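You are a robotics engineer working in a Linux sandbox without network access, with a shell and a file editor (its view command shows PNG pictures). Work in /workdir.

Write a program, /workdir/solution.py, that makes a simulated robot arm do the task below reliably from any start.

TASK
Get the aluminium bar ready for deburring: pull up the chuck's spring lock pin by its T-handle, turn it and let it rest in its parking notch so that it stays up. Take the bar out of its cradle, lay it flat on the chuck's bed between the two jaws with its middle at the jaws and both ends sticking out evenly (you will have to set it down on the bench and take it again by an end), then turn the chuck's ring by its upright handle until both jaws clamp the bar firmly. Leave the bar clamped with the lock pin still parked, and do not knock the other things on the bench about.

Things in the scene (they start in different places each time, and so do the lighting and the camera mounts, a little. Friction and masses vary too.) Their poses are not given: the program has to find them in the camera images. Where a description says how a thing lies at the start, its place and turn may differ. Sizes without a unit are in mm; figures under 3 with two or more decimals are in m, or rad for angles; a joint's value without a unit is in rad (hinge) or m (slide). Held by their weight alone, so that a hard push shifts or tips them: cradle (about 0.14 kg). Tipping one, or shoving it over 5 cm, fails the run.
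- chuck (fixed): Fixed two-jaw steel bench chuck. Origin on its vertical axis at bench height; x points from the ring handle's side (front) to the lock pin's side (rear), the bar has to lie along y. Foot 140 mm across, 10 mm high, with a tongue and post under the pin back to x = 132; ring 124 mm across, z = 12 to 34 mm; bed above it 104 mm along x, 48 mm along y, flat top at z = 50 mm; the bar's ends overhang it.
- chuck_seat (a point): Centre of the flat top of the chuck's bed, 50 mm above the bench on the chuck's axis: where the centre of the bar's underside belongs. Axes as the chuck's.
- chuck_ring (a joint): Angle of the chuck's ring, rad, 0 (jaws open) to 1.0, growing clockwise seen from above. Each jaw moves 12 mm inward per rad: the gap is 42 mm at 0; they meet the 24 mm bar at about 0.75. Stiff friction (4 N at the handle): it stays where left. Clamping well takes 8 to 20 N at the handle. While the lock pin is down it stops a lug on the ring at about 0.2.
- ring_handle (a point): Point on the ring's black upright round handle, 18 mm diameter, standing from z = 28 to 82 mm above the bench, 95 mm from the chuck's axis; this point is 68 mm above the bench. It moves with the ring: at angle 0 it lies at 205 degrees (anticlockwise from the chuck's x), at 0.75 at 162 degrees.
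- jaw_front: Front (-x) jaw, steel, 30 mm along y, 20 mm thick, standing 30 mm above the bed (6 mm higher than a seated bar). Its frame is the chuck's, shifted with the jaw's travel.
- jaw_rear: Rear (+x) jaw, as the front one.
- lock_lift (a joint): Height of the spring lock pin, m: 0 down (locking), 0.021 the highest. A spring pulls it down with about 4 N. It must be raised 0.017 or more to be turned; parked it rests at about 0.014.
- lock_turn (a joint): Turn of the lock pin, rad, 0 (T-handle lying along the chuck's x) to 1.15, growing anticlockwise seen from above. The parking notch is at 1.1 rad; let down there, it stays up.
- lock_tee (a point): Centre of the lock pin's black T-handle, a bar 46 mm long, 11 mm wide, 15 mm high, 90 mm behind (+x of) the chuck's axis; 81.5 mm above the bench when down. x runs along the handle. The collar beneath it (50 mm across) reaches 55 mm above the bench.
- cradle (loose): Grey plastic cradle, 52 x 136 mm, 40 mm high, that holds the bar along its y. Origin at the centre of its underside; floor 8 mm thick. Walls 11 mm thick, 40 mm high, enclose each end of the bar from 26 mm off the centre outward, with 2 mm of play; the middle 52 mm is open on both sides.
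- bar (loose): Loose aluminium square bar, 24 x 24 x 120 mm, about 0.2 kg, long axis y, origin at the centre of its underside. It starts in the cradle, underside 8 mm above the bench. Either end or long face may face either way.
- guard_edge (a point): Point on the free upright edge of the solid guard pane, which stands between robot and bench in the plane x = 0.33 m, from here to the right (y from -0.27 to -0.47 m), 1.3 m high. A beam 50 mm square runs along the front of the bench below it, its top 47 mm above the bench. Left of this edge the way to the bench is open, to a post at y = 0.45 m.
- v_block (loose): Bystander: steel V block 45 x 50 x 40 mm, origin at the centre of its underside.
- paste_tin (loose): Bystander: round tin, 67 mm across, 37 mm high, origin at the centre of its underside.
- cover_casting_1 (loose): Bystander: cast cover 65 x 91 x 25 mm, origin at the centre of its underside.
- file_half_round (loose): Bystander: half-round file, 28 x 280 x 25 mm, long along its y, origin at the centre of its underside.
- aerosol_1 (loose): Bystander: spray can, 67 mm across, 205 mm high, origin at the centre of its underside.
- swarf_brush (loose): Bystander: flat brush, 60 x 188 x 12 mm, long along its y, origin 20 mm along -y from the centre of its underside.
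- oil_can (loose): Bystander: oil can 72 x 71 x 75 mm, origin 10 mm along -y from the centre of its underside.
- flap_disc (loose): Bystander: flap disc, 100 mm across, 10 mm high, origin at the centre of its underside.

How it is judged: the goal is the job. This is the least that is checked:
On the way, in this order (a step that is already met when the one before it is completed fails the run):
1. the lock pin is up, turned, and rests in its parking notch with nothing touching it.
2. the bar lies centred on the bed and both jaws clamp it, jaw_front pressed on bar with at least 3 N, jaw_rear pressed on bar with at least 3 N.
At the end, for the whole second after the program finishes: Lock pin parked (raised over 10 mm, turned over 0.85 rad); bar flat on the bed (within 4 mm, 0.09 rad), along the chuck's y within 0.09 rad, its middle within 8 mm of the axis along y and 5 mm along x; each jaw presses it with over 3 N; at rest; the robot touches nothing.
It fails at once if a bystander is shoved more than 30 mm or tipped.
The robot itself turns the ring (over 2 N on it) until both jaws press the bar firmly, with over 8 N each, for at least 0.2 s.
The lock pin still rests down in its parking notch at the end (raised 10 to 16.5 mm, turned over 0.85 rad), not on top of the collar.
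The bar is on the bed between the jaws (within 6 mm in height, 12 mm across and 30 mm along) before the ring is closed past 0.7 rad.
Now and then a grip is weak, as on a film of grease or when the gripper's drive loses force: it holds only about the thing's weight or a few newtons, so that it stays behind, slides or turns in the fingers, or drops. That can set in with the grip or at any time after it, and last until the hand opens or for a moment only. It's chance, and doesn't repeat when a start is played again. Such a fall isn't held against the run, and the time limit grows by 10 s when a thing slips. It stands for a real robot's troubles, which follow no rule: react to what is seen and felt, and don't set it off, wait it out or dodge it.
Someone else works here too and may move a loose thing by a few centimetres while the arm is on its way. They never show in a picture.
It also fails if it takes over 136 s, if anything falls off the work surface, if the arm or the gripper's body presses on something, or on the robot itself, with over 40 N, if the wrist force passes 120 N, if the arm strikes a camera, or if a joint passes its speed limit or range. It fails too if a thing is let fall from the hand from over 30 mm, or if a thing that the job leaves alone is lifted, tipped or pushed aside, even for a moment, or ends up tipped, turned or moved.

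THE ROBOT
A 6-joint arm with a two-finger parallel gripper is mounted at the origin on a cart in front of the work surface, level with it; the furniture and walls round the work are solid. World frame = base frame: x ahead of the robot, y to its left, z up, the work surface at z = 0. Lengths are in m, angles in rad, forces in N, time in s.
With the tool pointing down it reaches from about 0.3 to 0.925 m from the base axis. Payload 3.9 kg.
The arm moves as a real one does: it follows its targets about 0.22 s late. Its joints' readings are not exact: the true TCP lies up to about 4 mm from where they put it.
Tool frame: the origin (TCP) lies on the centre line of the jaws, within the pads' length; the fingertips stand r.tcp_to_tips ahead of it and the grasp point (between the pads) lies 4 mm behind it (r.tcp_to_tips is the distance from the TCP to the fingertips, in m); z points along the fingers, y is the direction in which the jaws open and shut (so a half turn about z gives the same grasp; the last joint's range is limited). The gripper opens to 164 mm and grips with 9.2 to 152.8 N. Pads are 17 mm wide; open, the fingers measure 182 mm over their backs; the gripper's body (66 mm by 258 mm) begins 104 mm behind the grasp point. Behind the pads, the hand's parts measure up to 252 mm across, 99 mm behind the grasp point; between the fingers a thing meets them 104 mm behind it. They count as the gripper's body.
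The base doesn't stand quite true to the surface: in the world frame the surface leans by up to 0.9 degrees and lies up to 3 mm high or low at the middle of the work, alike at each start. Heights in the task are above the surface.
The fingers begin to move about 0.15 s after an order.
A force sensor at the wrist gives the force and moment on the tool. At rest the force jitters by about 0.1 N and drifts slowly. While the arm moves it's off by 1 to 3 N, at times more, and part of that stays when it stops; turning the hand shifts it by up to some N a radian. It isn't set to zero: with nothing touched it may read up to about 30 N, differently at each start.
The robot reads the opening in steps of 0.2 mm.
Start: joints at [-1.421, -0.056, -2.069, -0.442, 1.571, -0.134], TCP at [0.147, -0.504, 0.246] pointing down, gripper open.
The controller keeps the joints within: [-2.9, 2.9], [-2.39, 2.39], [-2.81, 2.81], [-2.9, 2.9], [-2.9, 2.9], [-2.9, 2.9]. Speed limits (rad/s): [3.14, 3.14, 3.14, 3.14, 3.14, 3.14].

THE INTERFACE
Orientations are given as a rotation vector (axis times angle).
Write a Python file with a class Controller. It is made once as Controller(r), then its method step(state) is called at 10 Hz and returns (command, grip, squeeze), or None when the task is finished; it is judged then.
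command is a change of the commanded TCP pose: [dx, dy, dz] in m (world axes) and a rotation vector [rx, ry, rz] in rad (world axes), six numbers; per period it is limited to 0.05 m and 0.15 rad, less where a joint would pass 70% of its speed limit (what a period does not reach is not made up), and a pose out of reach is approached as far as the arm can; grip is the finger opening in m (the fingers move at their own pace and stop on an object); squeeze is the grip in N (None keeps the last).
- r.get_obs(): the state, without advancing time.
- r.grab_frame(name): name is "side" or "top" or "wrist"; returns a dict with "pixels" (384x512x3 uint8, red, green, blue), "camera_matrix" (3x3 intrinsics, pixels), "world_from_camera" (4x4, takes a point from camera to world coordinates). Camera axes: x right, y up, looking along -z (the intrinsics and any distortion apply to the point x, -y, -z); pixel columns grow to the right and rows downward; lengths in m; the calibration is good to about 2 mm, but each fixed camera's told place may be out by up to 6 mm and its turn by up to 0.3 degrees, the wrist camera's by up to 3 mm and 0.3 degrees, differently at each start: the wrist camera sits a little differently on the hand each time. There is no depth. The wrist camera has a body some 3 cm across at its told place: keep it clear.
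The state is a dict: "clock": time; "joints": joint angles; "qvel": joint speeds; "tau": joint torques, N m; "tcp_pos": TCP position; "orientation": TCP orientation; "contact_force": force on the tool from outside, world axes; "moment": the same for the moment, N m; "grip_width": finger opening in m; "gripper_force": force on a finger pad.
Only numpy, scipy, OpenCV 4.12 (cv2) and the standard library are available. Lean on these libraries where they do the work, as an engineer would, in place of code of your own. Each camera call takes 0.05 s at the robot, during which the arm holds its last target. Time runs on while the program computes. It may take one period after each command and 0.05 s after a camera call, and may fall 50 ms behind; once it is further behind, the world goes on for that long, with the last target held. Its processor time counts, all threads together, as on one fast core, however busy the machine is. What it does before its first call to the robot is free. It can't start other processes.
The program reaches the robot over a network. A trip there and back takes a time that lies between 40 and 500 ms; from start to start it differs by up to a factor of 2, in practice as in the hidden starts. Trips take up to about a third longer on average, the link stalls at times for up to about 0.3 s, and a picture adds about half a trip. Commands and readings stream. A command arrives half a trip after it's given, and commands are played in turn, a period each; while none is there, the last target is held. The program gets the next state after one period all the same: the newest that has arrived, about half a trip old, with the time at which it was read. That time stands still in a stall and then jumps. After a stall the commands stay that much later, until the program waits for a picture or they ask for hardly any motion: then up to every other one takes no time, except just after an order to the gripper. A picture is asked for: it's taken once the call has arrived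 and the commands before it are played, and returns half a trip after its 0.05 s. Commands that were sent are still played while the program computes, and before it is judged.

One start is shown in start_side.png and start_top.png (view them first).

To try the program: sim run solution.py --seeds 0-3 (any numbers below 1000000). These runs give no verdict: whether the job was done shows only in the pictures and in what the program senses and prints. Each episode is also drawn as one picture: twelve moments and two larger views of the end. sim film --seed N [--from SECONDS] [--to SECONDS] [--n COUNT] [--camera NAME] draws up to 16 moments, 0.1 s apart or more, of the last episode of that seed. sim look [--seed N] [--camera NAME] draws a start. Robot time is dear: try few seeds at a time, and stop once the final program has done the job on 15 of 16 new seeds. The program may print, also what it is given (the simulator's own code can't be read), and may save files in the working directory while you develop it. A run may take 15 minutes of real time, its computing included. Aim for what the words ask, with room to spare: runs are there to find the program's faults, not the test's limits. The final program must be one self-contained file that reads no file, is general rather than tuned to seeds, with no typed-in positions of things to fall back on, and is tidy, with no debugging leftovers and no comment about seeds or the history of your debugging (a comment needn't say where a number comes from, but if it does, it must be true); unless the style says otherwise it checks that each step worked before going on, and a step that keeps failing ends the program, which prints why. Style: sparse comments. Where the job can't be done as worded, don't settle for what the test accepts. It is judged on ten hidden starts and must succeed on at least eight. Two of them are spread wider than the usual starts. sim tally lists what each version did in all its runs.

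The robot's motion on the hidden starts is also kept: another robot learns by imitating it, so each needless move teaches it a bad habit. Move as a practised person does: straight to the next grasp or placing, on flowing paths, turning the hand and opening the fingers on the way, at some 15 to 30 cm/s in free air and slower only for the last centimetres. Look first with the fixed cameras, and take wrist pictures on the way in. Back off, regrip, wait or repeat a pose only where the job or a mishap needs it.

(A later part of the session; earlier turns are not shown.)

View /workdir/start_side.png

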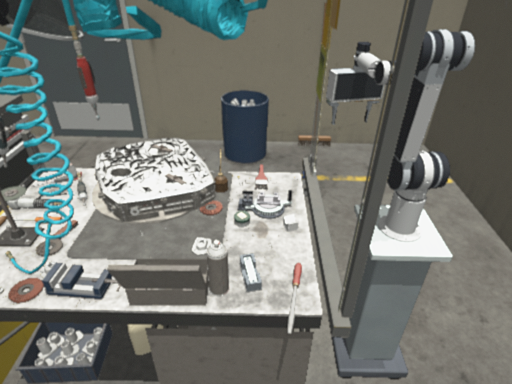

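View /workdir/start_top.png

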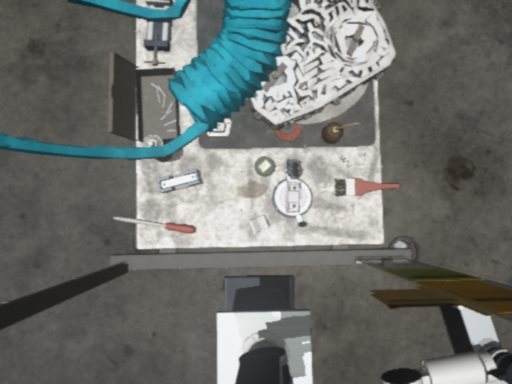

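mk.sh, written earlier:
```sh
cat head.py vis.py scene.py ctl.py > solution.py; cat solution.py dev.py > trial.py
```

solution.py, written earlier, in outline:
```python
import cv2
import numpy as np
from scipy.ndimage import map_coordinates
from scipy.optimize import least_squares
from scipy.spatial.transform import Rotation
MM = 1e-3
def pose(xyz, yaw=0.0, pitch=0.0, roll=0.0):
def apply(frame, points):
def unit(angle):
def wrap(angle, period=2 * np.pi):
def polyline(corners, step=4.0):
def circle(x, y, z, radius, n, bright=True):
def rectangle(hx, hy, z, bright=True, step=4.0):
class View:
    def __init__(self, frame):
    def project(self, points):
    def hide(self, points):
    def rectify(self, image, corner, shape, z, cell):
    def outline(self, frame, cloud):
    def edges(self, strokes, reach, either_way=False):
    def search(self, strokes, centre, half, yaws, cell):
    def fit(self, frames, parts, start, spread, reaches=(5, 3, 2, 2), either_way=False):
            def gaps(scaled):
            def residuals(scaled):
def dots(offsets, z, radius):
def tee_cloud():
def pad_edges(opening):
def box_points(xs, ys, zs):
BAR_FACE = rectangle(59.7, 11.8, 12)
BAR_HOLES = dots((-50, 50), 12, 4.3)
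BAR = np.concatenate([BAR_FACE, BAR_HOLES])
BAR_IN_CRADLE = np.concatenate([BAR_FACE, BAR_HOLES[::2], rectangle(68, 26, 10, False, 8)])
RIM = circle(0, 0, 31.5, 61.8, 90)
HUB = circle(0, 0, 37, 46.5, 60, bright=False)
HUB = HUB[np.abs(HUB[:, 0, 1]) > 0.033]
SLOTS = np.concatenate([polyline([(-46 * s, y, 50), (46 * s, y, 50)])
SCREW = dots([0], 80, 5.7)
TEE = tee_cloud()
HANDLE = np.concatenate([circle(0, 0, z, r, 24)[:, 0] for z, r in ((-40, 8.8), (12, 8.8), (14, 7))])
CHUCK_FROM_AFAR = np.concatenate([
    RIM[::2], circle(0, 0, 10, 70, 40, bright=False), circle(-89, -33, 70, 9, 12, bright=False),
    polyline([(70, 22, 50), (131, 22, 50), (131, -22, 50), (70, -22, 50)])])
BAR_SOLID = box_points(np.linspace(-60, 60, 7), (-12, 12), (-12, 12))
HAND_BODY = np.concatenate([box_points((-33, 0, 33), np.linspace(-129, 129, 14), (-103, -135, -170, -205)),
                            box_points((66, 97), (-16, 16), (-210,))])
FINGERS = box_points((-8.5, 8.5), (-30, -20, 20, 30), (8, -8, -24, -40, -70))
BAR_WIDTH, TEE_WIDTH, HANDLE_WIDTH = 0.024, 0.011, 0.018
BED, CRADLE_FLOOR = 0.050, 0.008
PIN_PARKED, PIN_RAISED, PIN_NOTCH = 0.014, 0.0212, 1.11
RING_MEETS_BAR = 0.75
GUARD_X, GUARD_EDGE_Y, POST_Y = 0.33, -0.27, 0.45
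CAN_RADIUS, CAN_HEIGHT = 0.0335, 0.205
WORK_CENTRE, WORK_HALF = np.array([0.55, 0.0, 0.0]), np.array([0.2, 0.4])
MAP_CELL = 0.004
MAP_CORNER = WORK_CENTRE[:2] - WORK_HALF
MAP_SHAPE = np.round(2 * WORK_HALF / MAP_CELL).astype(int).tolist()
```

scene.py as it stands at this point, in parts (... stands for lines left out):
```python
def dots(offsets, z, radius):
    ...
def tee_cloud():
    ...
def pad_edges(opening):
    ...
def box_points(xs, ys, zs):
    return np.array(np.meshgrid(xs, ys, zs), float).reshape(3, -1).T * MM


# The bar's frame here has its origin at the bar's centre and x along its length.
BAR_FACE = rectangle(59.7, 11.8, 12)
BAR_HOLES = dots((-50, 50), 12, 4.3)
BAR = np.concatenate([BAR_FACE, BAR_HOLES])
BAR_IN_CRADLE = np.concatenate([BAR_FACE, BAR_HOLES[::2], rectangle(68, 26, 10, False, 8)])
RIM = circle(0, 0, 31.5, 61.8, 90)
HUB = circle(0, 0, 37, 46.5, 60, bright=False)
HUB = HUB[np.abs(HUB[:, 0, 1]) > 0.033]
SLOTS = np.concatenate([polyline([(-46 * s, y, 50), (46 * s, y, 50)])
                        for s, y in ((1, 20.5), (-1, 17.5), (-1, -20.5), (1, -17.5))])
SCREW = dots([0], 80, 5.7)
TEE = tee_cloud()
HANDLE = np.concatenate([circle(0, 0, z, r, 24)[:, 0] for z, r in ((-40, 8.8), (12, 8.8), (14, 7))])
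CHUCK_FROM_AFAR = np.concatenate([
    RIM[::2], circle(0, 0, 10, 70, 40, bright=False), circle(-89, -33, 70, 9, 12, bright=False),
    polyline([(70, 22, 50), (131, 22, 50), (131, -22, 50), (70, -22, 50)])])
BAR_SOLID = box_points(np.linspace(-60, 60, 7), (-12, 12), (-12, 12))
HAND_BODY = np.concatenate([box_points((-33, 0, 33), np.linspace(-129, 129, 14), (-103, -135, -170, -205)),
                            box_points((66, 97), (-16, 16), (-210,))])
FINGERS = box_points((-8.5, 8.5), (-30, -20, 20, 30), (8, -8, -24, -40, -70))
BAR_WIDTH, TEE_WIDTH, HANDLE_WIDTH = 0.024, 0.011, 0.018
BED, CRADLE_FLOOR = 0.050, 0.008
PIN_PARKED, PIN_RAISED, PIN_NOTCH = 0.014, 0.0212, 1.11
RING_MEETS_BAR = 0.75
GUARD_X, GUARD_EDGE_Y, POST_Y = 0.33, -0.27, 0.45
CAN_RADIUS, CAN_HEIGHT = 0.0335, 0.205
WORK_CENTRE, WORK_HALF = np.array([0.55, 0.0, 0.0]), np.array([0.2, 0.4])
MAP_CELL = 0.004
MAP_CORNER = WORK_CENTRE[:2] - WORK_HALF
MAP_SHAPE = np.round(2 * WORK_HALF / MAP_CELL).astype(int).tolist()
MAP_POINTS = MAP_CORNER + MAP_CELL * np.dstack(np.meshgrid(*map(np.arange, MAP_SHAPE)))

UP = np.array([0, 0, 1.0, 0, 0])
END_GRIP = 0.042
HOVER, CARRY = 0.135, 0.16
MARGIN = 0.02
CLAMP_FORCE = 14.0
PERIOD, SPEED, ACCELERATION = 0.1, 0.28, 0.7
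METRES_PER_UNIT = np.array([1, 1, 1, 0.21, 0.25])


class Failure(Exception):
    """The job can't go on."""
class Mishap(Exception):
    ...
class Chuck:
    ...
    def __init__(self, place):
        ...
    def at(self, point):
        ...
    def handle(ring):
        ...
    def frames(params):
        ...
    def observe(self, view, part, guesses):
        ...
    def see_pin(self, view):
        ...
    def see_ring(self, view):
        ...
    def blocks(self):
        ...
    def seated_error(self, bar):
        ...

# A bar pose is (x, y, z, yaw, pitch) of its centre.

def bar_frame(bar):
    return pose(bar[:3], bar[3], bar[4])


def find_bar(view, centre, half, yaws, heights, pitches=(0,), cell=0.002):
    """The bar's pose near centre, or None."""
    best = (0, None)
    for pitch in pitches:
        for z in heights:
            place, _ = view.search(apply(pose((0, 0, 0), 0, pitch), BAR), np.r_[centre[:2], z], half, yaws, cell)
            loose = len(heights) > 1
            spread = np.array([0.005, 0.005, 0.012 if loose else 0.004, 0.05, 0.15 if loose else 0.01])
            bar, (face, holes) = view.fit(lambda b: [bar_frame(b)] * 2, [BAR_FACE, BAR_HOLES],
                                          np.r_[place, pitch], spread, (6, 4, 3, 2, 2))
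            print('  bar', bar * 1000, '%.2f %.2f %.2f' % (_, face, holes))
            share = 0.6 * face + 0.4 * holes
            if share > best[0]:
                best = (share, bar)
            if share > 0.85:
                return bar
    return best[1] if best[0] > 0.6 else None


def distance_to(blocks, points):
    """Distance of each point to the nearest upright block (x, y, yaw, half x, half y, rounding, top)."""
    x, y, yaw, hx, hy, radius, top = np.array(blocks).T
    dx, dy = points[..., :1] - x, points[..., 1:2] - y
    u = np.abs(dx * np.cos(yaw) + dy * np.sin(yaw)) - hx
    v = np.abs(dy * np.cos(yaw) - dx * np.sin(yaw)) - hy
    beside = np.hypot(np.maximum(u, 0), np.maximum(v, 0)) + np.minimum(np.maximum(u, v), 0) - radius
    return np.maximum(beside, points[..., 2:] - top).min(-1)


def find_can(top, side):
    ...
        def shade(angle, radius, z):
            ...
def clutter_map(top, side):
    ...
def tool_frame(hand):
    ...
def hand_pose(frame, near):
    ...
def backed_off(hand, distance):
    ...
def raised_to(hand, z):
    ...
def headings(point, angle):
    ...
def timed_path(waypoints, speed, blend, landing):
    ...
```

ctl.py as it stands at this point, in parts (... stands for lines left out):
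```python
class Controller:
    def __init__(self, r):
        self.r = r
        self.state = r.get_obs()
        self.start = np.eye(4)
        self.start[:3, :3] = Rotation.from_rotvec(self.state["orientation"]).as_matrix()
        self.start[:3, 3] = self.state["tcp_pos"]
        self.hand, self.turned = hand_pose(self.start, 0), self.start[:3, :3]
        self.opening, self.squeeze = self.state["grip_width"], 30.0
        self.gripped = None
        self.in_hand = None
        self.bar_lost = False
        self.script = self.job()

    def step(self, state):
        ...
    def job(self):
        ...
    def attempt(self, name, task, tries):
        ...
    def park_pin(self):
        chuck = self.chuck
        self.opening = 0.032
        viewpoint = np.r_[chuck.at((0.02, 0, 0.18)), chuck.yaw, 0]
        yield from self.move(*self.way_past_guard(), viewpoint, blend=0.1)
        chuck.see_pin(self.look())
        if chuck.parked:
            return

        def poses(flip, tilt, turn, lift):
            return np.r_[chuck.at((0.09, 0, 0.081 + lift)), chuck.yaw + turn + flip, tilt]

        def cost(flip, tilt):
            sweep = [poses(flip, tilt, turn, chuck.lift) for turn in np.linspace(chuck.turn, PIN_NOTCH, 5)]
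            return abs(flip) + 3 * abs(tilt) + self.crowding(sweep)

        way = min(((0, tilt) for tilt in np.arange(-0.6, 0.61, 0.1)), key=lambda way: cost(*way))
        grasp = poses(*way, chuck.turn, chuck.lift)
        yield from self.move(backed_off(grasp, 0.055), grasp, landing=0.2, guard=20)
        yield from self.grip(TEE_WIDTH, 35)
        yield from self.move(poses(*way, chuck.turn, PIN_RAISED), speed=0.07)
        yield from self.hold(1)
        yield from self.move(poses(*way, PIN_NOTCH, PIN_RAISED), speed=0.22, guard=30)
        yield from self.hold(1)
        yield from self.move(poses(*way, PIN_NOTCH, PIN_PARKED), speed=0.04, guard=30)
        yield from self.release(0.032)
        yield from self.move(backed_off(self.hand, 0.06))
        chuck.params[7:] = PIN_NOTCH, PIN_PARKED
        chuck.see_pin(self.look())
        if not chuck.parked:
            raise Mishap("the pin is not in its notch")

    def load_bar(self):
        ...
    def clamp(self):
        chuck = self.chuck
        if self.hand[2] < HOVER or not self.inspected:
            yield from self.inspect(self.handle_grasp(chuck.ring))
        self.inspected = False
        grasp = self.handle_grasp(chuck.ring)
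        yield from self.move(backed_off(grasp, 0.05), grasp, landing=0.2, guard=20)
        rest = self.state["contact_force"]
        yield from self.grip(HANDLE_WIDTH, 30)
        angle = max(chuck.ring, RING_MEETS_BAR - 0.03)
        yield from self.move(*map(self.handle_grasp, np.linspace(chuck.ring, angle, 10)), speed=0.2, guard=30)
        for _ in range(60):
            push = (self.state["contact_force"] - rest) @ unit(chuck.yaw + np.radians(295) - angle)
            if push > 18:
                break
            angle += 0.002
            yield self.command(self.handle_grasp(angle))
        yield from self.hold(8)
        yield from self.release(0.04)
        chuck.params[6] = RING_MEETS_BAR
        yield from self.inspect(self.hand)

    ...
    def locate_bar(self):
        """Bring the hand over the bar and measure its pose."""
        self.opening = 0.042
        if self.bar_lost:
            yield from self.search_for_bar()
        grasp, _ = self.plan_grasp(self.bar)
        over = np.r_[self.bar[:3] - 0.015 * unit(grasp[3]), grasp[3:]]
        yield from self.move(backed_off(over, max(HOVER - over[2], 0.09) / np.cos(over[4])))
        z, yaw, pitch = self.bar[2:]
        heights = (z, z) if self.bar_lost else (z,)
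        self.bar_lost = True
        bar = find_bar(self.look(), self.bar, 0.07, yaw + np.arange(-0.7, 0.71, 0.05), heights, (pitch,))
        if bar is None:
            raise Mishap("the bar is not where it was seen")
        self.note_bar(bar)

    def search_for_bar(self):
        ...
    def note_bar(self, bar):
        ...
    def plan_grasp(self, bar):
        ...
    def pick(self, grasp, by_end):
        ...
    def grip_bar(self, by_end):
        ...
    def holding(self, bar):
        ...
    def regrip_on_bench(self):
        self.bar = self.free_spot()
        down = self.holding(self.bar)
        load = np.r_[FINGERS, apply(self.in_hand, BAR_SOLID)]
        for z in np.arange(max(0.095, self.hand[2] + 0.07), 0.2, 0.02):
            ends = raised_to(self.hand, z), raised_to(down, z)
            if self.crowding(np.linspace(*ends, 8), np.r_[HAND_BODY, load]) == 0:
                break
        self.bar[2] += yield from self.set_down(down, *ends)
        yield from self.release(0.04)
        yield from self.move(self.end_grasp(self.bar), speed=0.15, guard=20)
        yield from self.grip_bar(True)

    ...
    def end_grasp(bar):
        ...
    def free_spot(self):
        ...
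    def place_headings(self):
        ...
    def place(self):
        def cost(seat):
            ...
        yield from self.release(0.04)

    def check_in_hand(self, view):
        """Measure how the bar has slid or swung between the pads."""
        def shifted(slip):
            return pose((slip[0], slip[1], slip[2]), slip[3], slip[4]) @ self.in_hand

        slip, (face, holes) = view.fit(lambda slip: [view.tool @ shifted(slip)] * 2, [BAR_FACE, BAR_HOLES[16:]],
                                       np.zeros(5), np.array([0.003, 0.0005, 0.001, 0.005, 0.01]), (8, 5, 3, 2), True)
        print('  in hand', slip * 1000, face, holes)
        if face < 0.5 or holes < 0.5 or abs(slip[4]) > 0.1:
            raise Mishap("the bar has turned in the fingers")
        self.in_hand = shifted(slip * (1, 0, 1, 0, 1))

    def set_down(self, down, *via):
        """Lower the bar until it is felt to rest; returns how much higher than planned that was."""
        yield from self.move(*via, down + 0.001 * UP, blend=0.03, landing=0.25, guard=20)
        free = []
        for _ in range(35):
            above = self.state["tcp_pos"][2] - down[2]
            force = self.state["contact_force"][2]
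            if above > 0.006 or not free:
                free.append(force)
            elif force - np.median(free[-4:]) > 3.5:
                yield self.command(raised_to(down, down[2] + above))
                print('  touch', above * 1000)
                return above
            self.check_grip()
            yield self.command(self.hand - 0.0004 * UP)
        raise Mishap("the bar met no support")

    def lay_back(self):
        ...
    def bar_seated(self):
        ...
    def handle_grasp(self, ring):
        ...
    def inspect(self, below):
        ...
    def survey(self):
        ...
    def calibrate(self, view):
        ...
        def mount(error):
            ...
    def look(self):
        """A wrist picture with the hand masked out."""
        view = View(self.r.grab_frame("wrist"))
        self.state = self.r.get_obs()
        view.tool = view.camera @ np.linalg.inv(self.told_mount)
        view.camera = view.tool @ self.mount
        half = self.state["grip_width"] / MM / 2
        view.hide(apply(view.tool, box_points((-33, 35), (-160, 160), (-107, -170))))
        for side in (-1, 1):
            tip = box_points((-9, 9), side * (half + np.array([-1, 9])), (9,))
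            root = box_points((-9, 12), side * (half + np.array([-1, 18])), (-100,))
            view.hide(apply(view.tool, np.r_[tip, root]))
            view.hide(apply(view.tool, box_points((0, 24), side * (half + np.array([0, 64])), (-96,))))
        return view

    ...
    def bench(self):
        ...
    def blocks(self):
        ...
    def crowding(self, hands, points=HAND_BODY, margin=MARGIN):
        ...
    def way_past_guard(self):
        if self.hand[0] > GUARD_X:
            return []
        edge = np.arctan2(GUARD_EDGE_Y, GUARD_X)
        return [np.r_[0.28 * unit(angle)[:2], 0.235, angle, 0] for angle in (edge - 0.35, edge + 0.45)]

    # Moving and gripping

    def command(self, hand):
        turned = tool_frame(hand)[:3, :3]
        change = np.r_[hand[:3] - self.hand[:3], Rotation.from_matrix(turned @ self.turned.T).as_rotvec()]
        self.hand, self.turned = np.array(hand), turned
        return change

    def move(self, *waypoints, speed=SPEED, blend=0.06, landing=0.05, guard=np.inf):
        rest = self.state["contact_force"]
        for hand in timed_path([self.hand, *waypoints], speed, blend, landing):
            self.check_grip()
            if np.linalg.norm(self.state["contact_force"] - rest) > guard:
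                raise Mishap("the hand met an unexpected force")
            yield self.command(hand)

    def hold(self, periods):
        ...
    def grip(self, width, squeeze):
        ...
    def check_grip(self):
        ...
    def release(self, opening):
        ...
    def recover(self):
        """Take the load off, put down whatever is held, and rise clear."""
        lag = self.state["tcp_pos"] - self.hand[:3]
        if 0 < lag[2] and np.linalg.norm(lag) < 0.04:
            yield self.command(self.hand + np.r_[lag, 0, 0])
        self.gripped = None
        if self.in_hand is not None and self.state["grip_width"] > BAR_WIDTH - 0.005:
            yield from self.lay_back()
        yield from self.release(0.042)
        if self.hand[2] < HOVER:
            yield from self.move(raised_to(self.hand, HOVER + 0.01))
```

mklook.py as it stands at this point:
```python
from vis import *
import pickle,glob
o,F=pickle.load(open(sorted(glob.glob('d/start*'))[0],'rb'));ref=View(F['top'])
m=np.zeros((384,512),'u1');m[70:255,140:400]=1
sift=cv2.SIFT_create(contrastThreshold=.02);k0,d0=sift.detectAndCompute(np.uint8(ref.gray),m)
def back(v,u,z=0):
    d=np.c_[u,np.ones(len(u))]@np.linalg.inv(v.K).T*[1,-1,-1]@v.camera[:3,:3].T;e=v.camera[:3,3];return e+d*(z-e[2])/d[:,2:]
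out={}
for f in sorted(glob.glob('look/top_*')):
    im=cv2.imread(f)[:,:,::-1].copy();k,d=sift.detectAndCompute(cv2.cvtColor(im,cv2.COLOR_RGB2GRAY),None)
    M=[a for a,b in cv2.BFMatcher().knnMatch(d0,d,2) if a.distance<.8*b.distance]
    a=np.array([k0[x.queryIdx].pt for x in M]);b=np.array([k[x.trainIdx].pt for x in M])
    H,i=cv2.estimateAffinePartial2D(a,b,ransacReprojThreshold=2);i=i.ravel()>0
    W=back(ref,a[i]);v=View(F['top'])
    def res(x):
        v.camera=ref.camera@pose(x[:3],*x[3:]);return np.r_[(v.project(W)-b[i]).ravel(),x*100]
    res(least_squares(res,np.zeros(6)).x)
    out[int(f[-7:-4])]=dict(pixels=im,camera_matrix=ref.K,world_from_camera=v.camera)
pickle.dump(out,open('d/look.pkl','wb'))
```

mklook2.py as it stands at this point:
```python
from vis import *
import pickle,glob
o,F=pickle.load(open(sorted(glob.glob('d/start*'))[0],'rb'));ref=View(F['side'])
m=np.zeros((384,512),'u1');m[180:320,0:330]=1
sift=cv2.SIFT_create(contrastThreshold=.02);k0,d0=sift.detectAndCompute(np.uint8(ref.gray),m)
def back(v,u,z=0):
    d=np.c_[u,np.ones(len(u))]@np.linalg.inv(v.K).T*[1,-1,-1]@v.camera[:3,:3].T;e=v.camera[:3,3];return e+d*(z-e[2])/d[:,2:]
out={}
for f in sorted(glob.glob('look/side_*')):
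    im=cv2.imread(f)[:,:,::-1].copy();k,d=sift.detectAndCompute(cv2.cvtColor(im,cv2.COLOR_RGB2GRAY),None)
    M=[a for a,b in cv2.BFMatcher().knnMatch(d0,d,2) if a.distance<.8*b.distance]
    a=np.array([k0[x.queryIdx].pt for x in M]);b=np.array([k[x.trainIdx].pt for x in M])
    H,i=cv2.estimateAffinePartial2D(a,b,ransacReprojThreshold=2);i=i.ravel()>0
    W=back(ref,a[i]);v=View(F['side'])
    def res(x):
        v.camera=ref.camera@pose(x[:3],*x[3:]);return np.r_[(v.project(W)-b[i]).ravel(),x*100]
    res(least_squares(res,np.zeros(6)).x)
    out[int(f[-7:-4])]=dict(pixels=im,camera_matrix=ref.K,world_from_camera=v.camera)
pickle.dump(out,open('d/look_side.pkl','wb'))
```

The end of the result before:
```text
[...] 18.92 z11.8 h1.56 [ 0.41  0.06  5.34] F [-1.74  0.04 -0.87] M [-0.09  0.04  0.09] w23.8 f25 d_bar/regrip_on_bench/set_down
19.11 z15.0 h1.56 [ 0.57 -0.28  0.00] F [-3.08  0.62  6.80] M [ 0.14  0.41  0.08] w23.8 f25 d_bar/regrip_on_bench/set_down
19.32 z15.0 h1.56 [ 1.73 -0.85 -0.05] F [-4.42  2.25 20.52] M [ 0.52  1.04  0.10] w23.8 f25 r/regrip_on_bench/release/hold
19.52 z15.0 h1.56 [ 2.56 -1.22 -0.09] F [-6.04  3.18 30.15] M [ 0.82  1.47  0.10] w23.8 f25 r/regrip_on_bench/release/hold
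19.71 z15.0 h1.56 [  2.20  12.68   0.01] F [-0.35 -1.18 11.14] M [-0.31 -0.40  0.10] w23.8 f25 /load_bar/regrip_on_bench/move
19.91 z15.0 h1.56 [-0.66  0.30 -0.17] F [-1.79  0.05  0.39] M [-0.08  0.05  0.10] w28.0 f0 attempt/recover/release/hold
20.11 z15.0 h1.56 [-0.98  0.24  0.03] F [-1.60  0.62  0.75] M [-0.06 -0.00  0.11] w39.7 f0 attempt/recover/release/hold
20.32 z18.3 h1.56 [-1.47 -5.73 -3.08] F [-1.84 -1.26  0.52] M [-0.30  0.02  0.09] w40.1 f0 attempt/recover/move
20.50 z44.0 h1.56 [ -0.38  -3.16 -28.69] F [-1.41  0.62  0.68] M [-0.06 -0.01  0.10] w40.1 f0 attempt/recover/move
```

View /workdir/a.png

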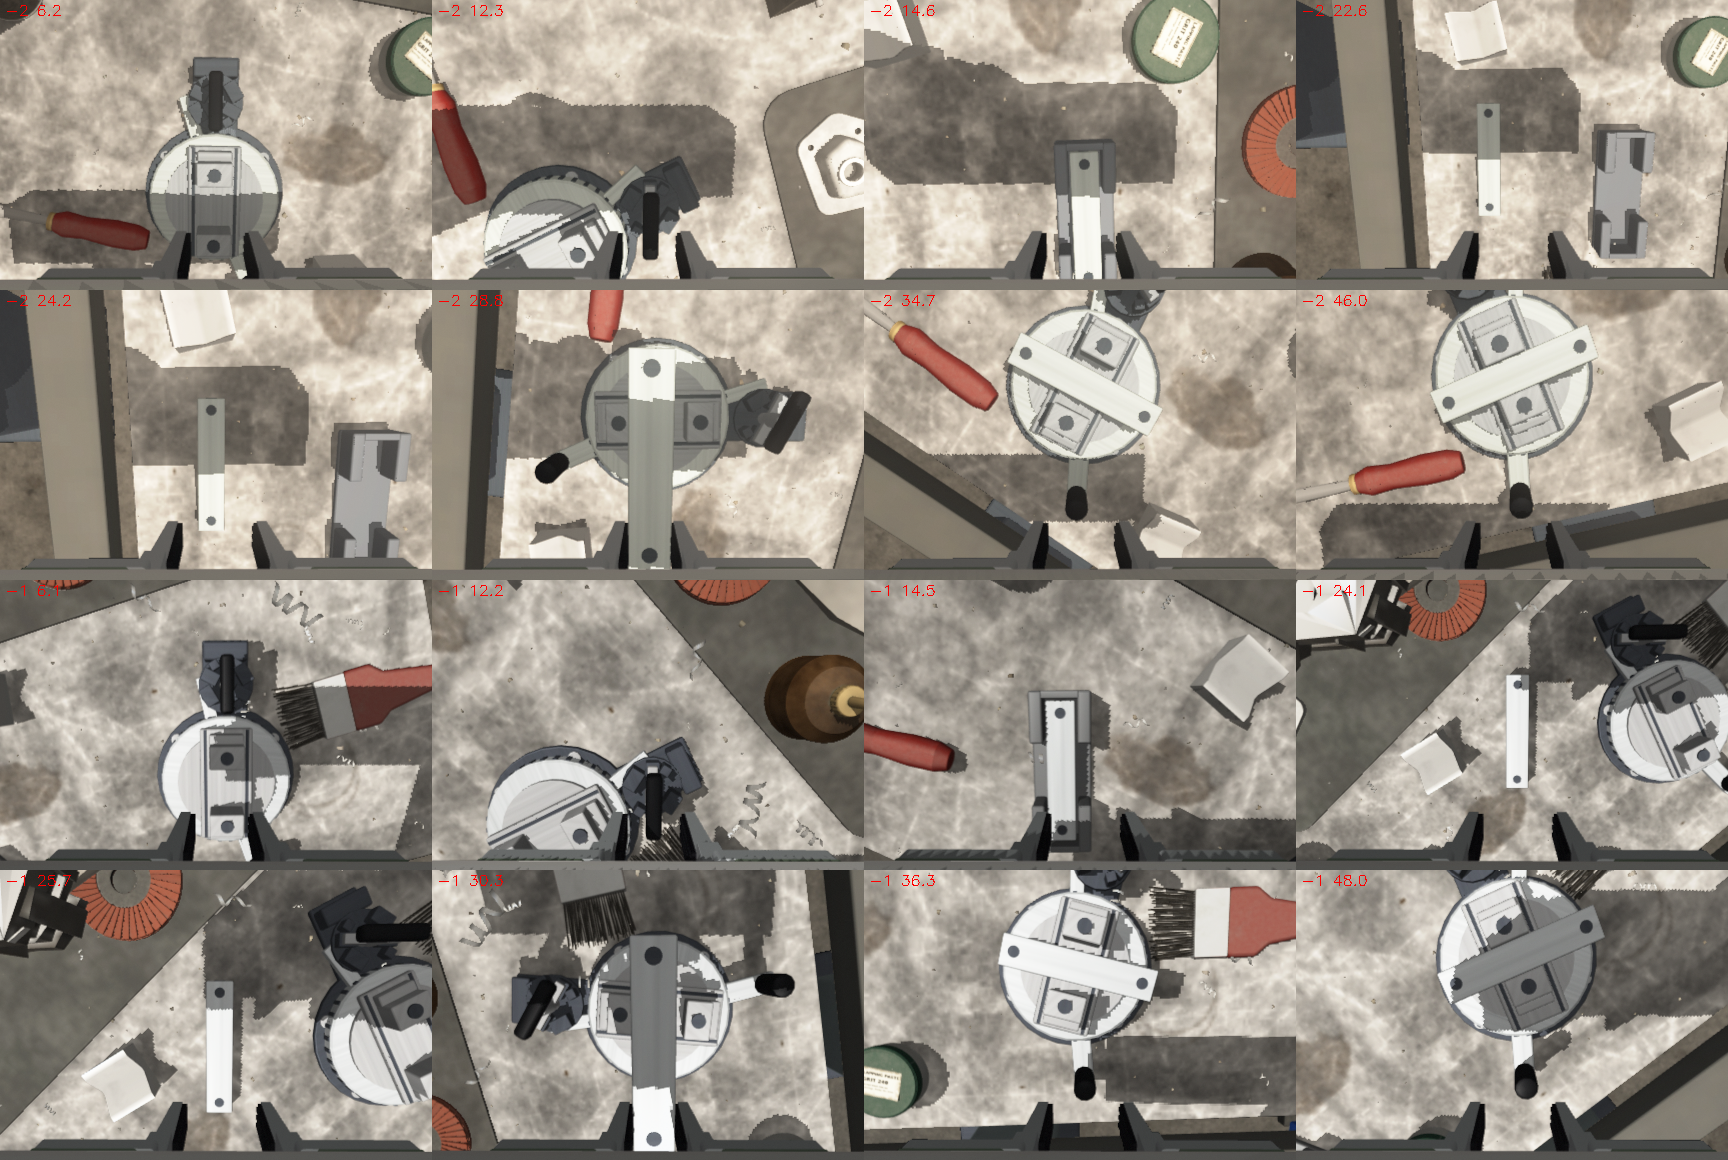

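```bash
cd /workdir; python3 - <<'E'
def sub(s,a,b):
    assert s.count(a)==1,(a,s.count(a)); return s.replace(a,b)
s=open('scene.py').read()
a=s.index("def find_bar");b=s.index("def distance_to")
s=s[:a]+'''def find_bar(view, centre, half, yaws, heights, pitches=(0,), cell=0.002):
    """The bar's pose near centre, or None."""
    def frames(params):
        # The face's apparent size depends on the light, so the holes set the scale.
        frame = bar_frame(params)
        return [frame * (1 + params[5], 1 + params[6], 1, 1), frame]

    best = (0, None)
    for pitch in pitches:
        spread = np.array([0.005, 0.005, 0.01, 0.05, 0.2 if pitch else 1e-4, 0.005, 0.04])
        for z in heights:
            place, _ = view.search(apply(pose((0, 0, 0), 0, pitch), BAR), np.r_[centre[:2], z], half, yaws, cell)
            params, (face, holes) = view.fit(frames, [BAR_FACE, BAR_HOLES], np.r_[place, pitch, 0, 0],
                                             spread, (6, 4, 3, 2, 2))
            print('  bar', params * 1000, '%.2f %.2f %.2f' % (_, face, holes))
            share = 0.6 * face + 0.4 * holes
            if share > best[0]:
                best = (share, params[:5])
            if share > 0.85:
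                return best[1]
    return best[1] if best[0] > 0.6 else None


'''+s[b:]
s=sub(s,"CLAMP_FORCE = 14.0","CLAMP_FORCE = 11.0")
open('scene.py','w').write(s)
s=open('ctl.py').read()
s=sub(s,'''        rest = self.state["contact_force"]
        for hand in timed''','''        for hand in timed''')
s=sub(s,'np.linalg.norm(self.state["contact_force"] - rest) > guard','np.linalg.norm(self.force) > guard')
s=sub(s,'''        view.tool = view.camera @''','''        self.idle_force = self.state["contact_force"]
        view.tool = view.camera @''')
s=sub(s,'''        self.gripped = None
        self.in_hand = None
''','''        self.idle_force = self.state["contact_force"]
        self.gripped = None
        self.in_hand = None
''')
s=sub(s,'''    def command(self, hand):''','''    @property
    def force(self):
        return self.state["contact_force"] - self.idle_force

    def command(self, hand):''')
s=sub(s,"self.end_grasp(self.bar), speed=0.15, guard=20)","self.end_grasp(self.bar), speed=0.15)")
a=s.index('        rest = self.state["contact_force"]\n        yield from self.grip(HANDLE');b=s.index("        yield from self.release(0.04)\n        chuck.params[6]")
s=s[:a]+'''        yield from self.grip(HANDLE_WIDTH, 16)
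        angle = max(chuck.ring, RING_MEETS_BAR + 0.015)
        yield from self.move(*map(self.handle_grasp, np.linspace(chuck.ring, angle, 10)), speed=0.14, guard=45)
        while True:
            hand = self.state["tcp_pos"] - chuck.params[:3]
            reached = wrap(chuck.yaw + np.radians(205) - np.arctan2(hand[1], hand[0]))
            push = self.force @ unit(chuck.yaw + np.radians(295) - reached)
            if push > CLAMP_FORCE and reached > RING_MEETS_BAR - 0.02:
                break
            if push > 30 or angle > RING_MEETS_BAR + 0.18:
                raise Mishap(f"the ring took {push:.0f} N at {reached:.2f} rad")
            self.check_grip()
            angle += 0.0035
            yield self.command(self.handle_grasp(angle))
        yield from self.hold(1)
'''+s[b:]
s=sub(s,'''        heights = (z, z) if self.bar_lost else (z,)
''','')
s=sub(s,"0.05), heights, (pitch,))","0.05), (z,), (pitch,))")
s=sub(s,"down + 0.001 * UP, blend","down + 0.002 * UP, blend")
s=sub(s,"self.hand - 0.0004 * UP","self.hand - 0.0003 * UP")
s=sub(s,"for _ in range(35):","for _ in range(40):")
s=sub(s,"raised_to(down, down[2] + above))","raised_to(down, down[2] + above + 0.0003))")
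s=sub(s,"[BAR_FACE, BAR_HOLES[16:]]","[BAR_FACE, BAR_HOLES]")
s=sub(s,"speed=0.04, guard=30)\n","speed=0.04, guard=30)\n        yield from self.hold(1)\n")
open('ctl.py','w').write(s)
E
sh mk.sh; cat > t4.py <<'E'
from solution import *
import pickle,time,io,contextlib,glob
np.set_printoptions(precision=3,suppress=True,linewidth=200)
D=pickle.load(open('d/look.pkl','rb'));S=pickle.load(open('d/look_side.pkl','rb'));o,F=pickle.load(open(sorted(glob.glob('d/start*'))[0],'rb'))
class R:
    def __init__(s,k): s.k=k
    def get_obs(s): return o
    def grab_frame(s,n): return {'top':D[s.k],'side':S[s.k],'wrist':F['wrist']}[n]
def room(c,H,pts=HAND_BODY): return 1000*distance_to(c.blocks(),np.array([apply(tool_frame(h),pts) for h in H])).min()
ims=[];T=[]
for k in D:
    c=Controller(R(k))
    with contextlib.redirect_stdout(io.StringIO()): c.survey()
    ch=c.chuck
    g=room(c,timed_path([c.hand,*c.way_past_guard(),np.r_[ch.at((0.02, 0, 0.18)), ch.yaw, 0]],SPEED,.1,.05))
    sw=lambda tilt:[np.r_[ch.at((0.09,0,0.081+l)),ch.yaw+t,tilt] for t,l in [(0,0),(1.1,.014)]+[(t,.02) for t in np.linspace(0,1.1,6)]]
    tl=min(np.arange(-.6,.61,.1),key=lambda t:3*abs(t)+c.crowding(sw(t)));rp=room(c,sw(tl))
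    c.hand=np.r_[ch.at((.09,0,.155)),ch.yaw+1.1,0];t0=time.time();gr,e=c.plan_grasp(c.bar);t1=time.time();c.cradle=c.bar.copy();c.hand=gr;rb=room(c,[gr]);rf=room(c,[gr],FINGERS)
    c.bar[3]=gr[3];c.in_hand=np.linalg.inv(tool_frame(gr))@bar_frame(c.bar);sp=c.free_spot();t2=time.time();rs=room(c,[c.holding(sp),c.end_grasp(sp)])
    rr=room(c,[c.handle_grasp(a) for a in (0,.4,.85)]);T.append((t1-t0,t2-t1,g))
    if min(rp,rb,rs,rr)<18 or abs(tl)>.01 or abs(gr[4])>.01 or e or rf<3: print(k,'pin %.1f %.0f | bar %.1f %.0f fing %.0f'%(tl,rp,gr[4],rb,rf),e,'| spot %.0f | ring %.0f'%(rs,rr))
    v=View(D[k]);im=v.rectify(v.rgb[:,:,::-1].copy(),np.array([.36,-.44]),(130,300),.01,.003)
    cv2.polylines(im,[np.int32((apply(bar_frame(sp),np.array([(60,12,0),(-60,12,0),(-60,30,0),(-60,-30,0),(-60,-12,0),(60,-12,0)])*MM)[:,:2]-[.36,-.44])/.003)],True,(0,0,255))
    im=np.uint8(np.clip((im-np.median(im))*1.8+150,0,255))
    ims.append(im.transpose(1,0,2)[::-1,::-1][:,20:270])
print(np.max(T,0),np.min(T,0))
cv2.imwrite('a.png',cv2.vconcat([cv2.hconcat(ims[i:i+8]) for i in range(0,120,8)]))
E
python3 t4.py
```

View /workdir/a.png

```text
100 pin -0.0 81 | bar -0.5 22 fing 7 False | spot 52 | ring 70
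106 pin -0.1 26 | bar -0.0 85 fing 18 False | spot 77 | ring 89
109 pin -0.3 28 | bar -0.0 85 fing 17 False | spot 77 | ring 89
110 pin -0.5 28 | bar -0.0 85 fing 17 False | spot 77 | ring 89
111 pin -0.6 29 | bar -0.0 85 fing 17 False | spot 77 | ring 89
118 pin -0.3 20 | bar -0.0 85 fing 17 False | spot 53 | ring 84
122 pin -0.2 29 | bar -0.0 85 fing 17 False | spot 77 | ring 89
123 pin -0.6 13 | bar -0.0 85 fing 17 False | spot 77 | ring 81
124 pin -0.2 30 | bar -0.0 85 fing 17 False | spot 37 | ring 89
125 pin -0.0 81 | bar -0.0 45 fing 17 False | spot 77 | ring 18
128 pin -0.0 81 | bar -0.0 44 fing 17 False | spot 77 | ring 4
134 pin -0.0 81 | bar 0.5 28 fing 7 False | spot 38 | ring 81
135 pin -0.1 21 | bar -0.0 85 fing 17 False | spot 24 | ring 89
140 pin -0.0 81 | bar -0.1 28 fing 15 False | spot 90 | ring 29
142 pin -0.3 27 | bar -0.0 85 fing 17 False | spot 77 | ring 80
143 pin -0.0 81 | bar -0.0 85 fing 17 False | spot 77 | ring 4
147 pin -0.6 18 | bar -0.0 41 fing 17 False | spot 77 | ring 87
149 pin -0.0 81 | bar -0.4 24 fing 9 False | spot 71 | ring 27
157 pin -0.3 26 | bar -0.0 85 fing 17 False | spot 77 | ring 89
159 pin -0.2 22 | bar -0.0 85 fing 18 False | spot 44 | ring 89
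162 pin -0.0 81 | bar -0.6 14 fing 5 False | spot 47 | ring 81
169 pin -0.0 81 | bar -0.6 19 fing 5 False | spot 44 | ring 17
170 pin -0.5 20 | bar -0.0 85 fing 17 False | spot 37 | ring 81
171 pin -0.0 81 | bar -0.0 61 fing 17 False | spot 77 | ring 11
177 pin -0.6 25 | bar -0.0 85 fing 17 False | spot 77 | ring 86
182 pin -0.2 25 | bar -0.0 85 fing 17 False | spot 77 | ring 89
184 pin -0.0 81 | bar -0.0 85 fing 17 False | spot 32 | ring -4
200 pin -0.0 81 | bar -0.3 20 fing 11 False | spot 67 | ring 89
203 pin -0.6 25 | bar -0.0 85 fing 17 False | spot 46 | ring 81
[ 0.072  0.142 45.593] [ 0.016  0.064 18.526]
```

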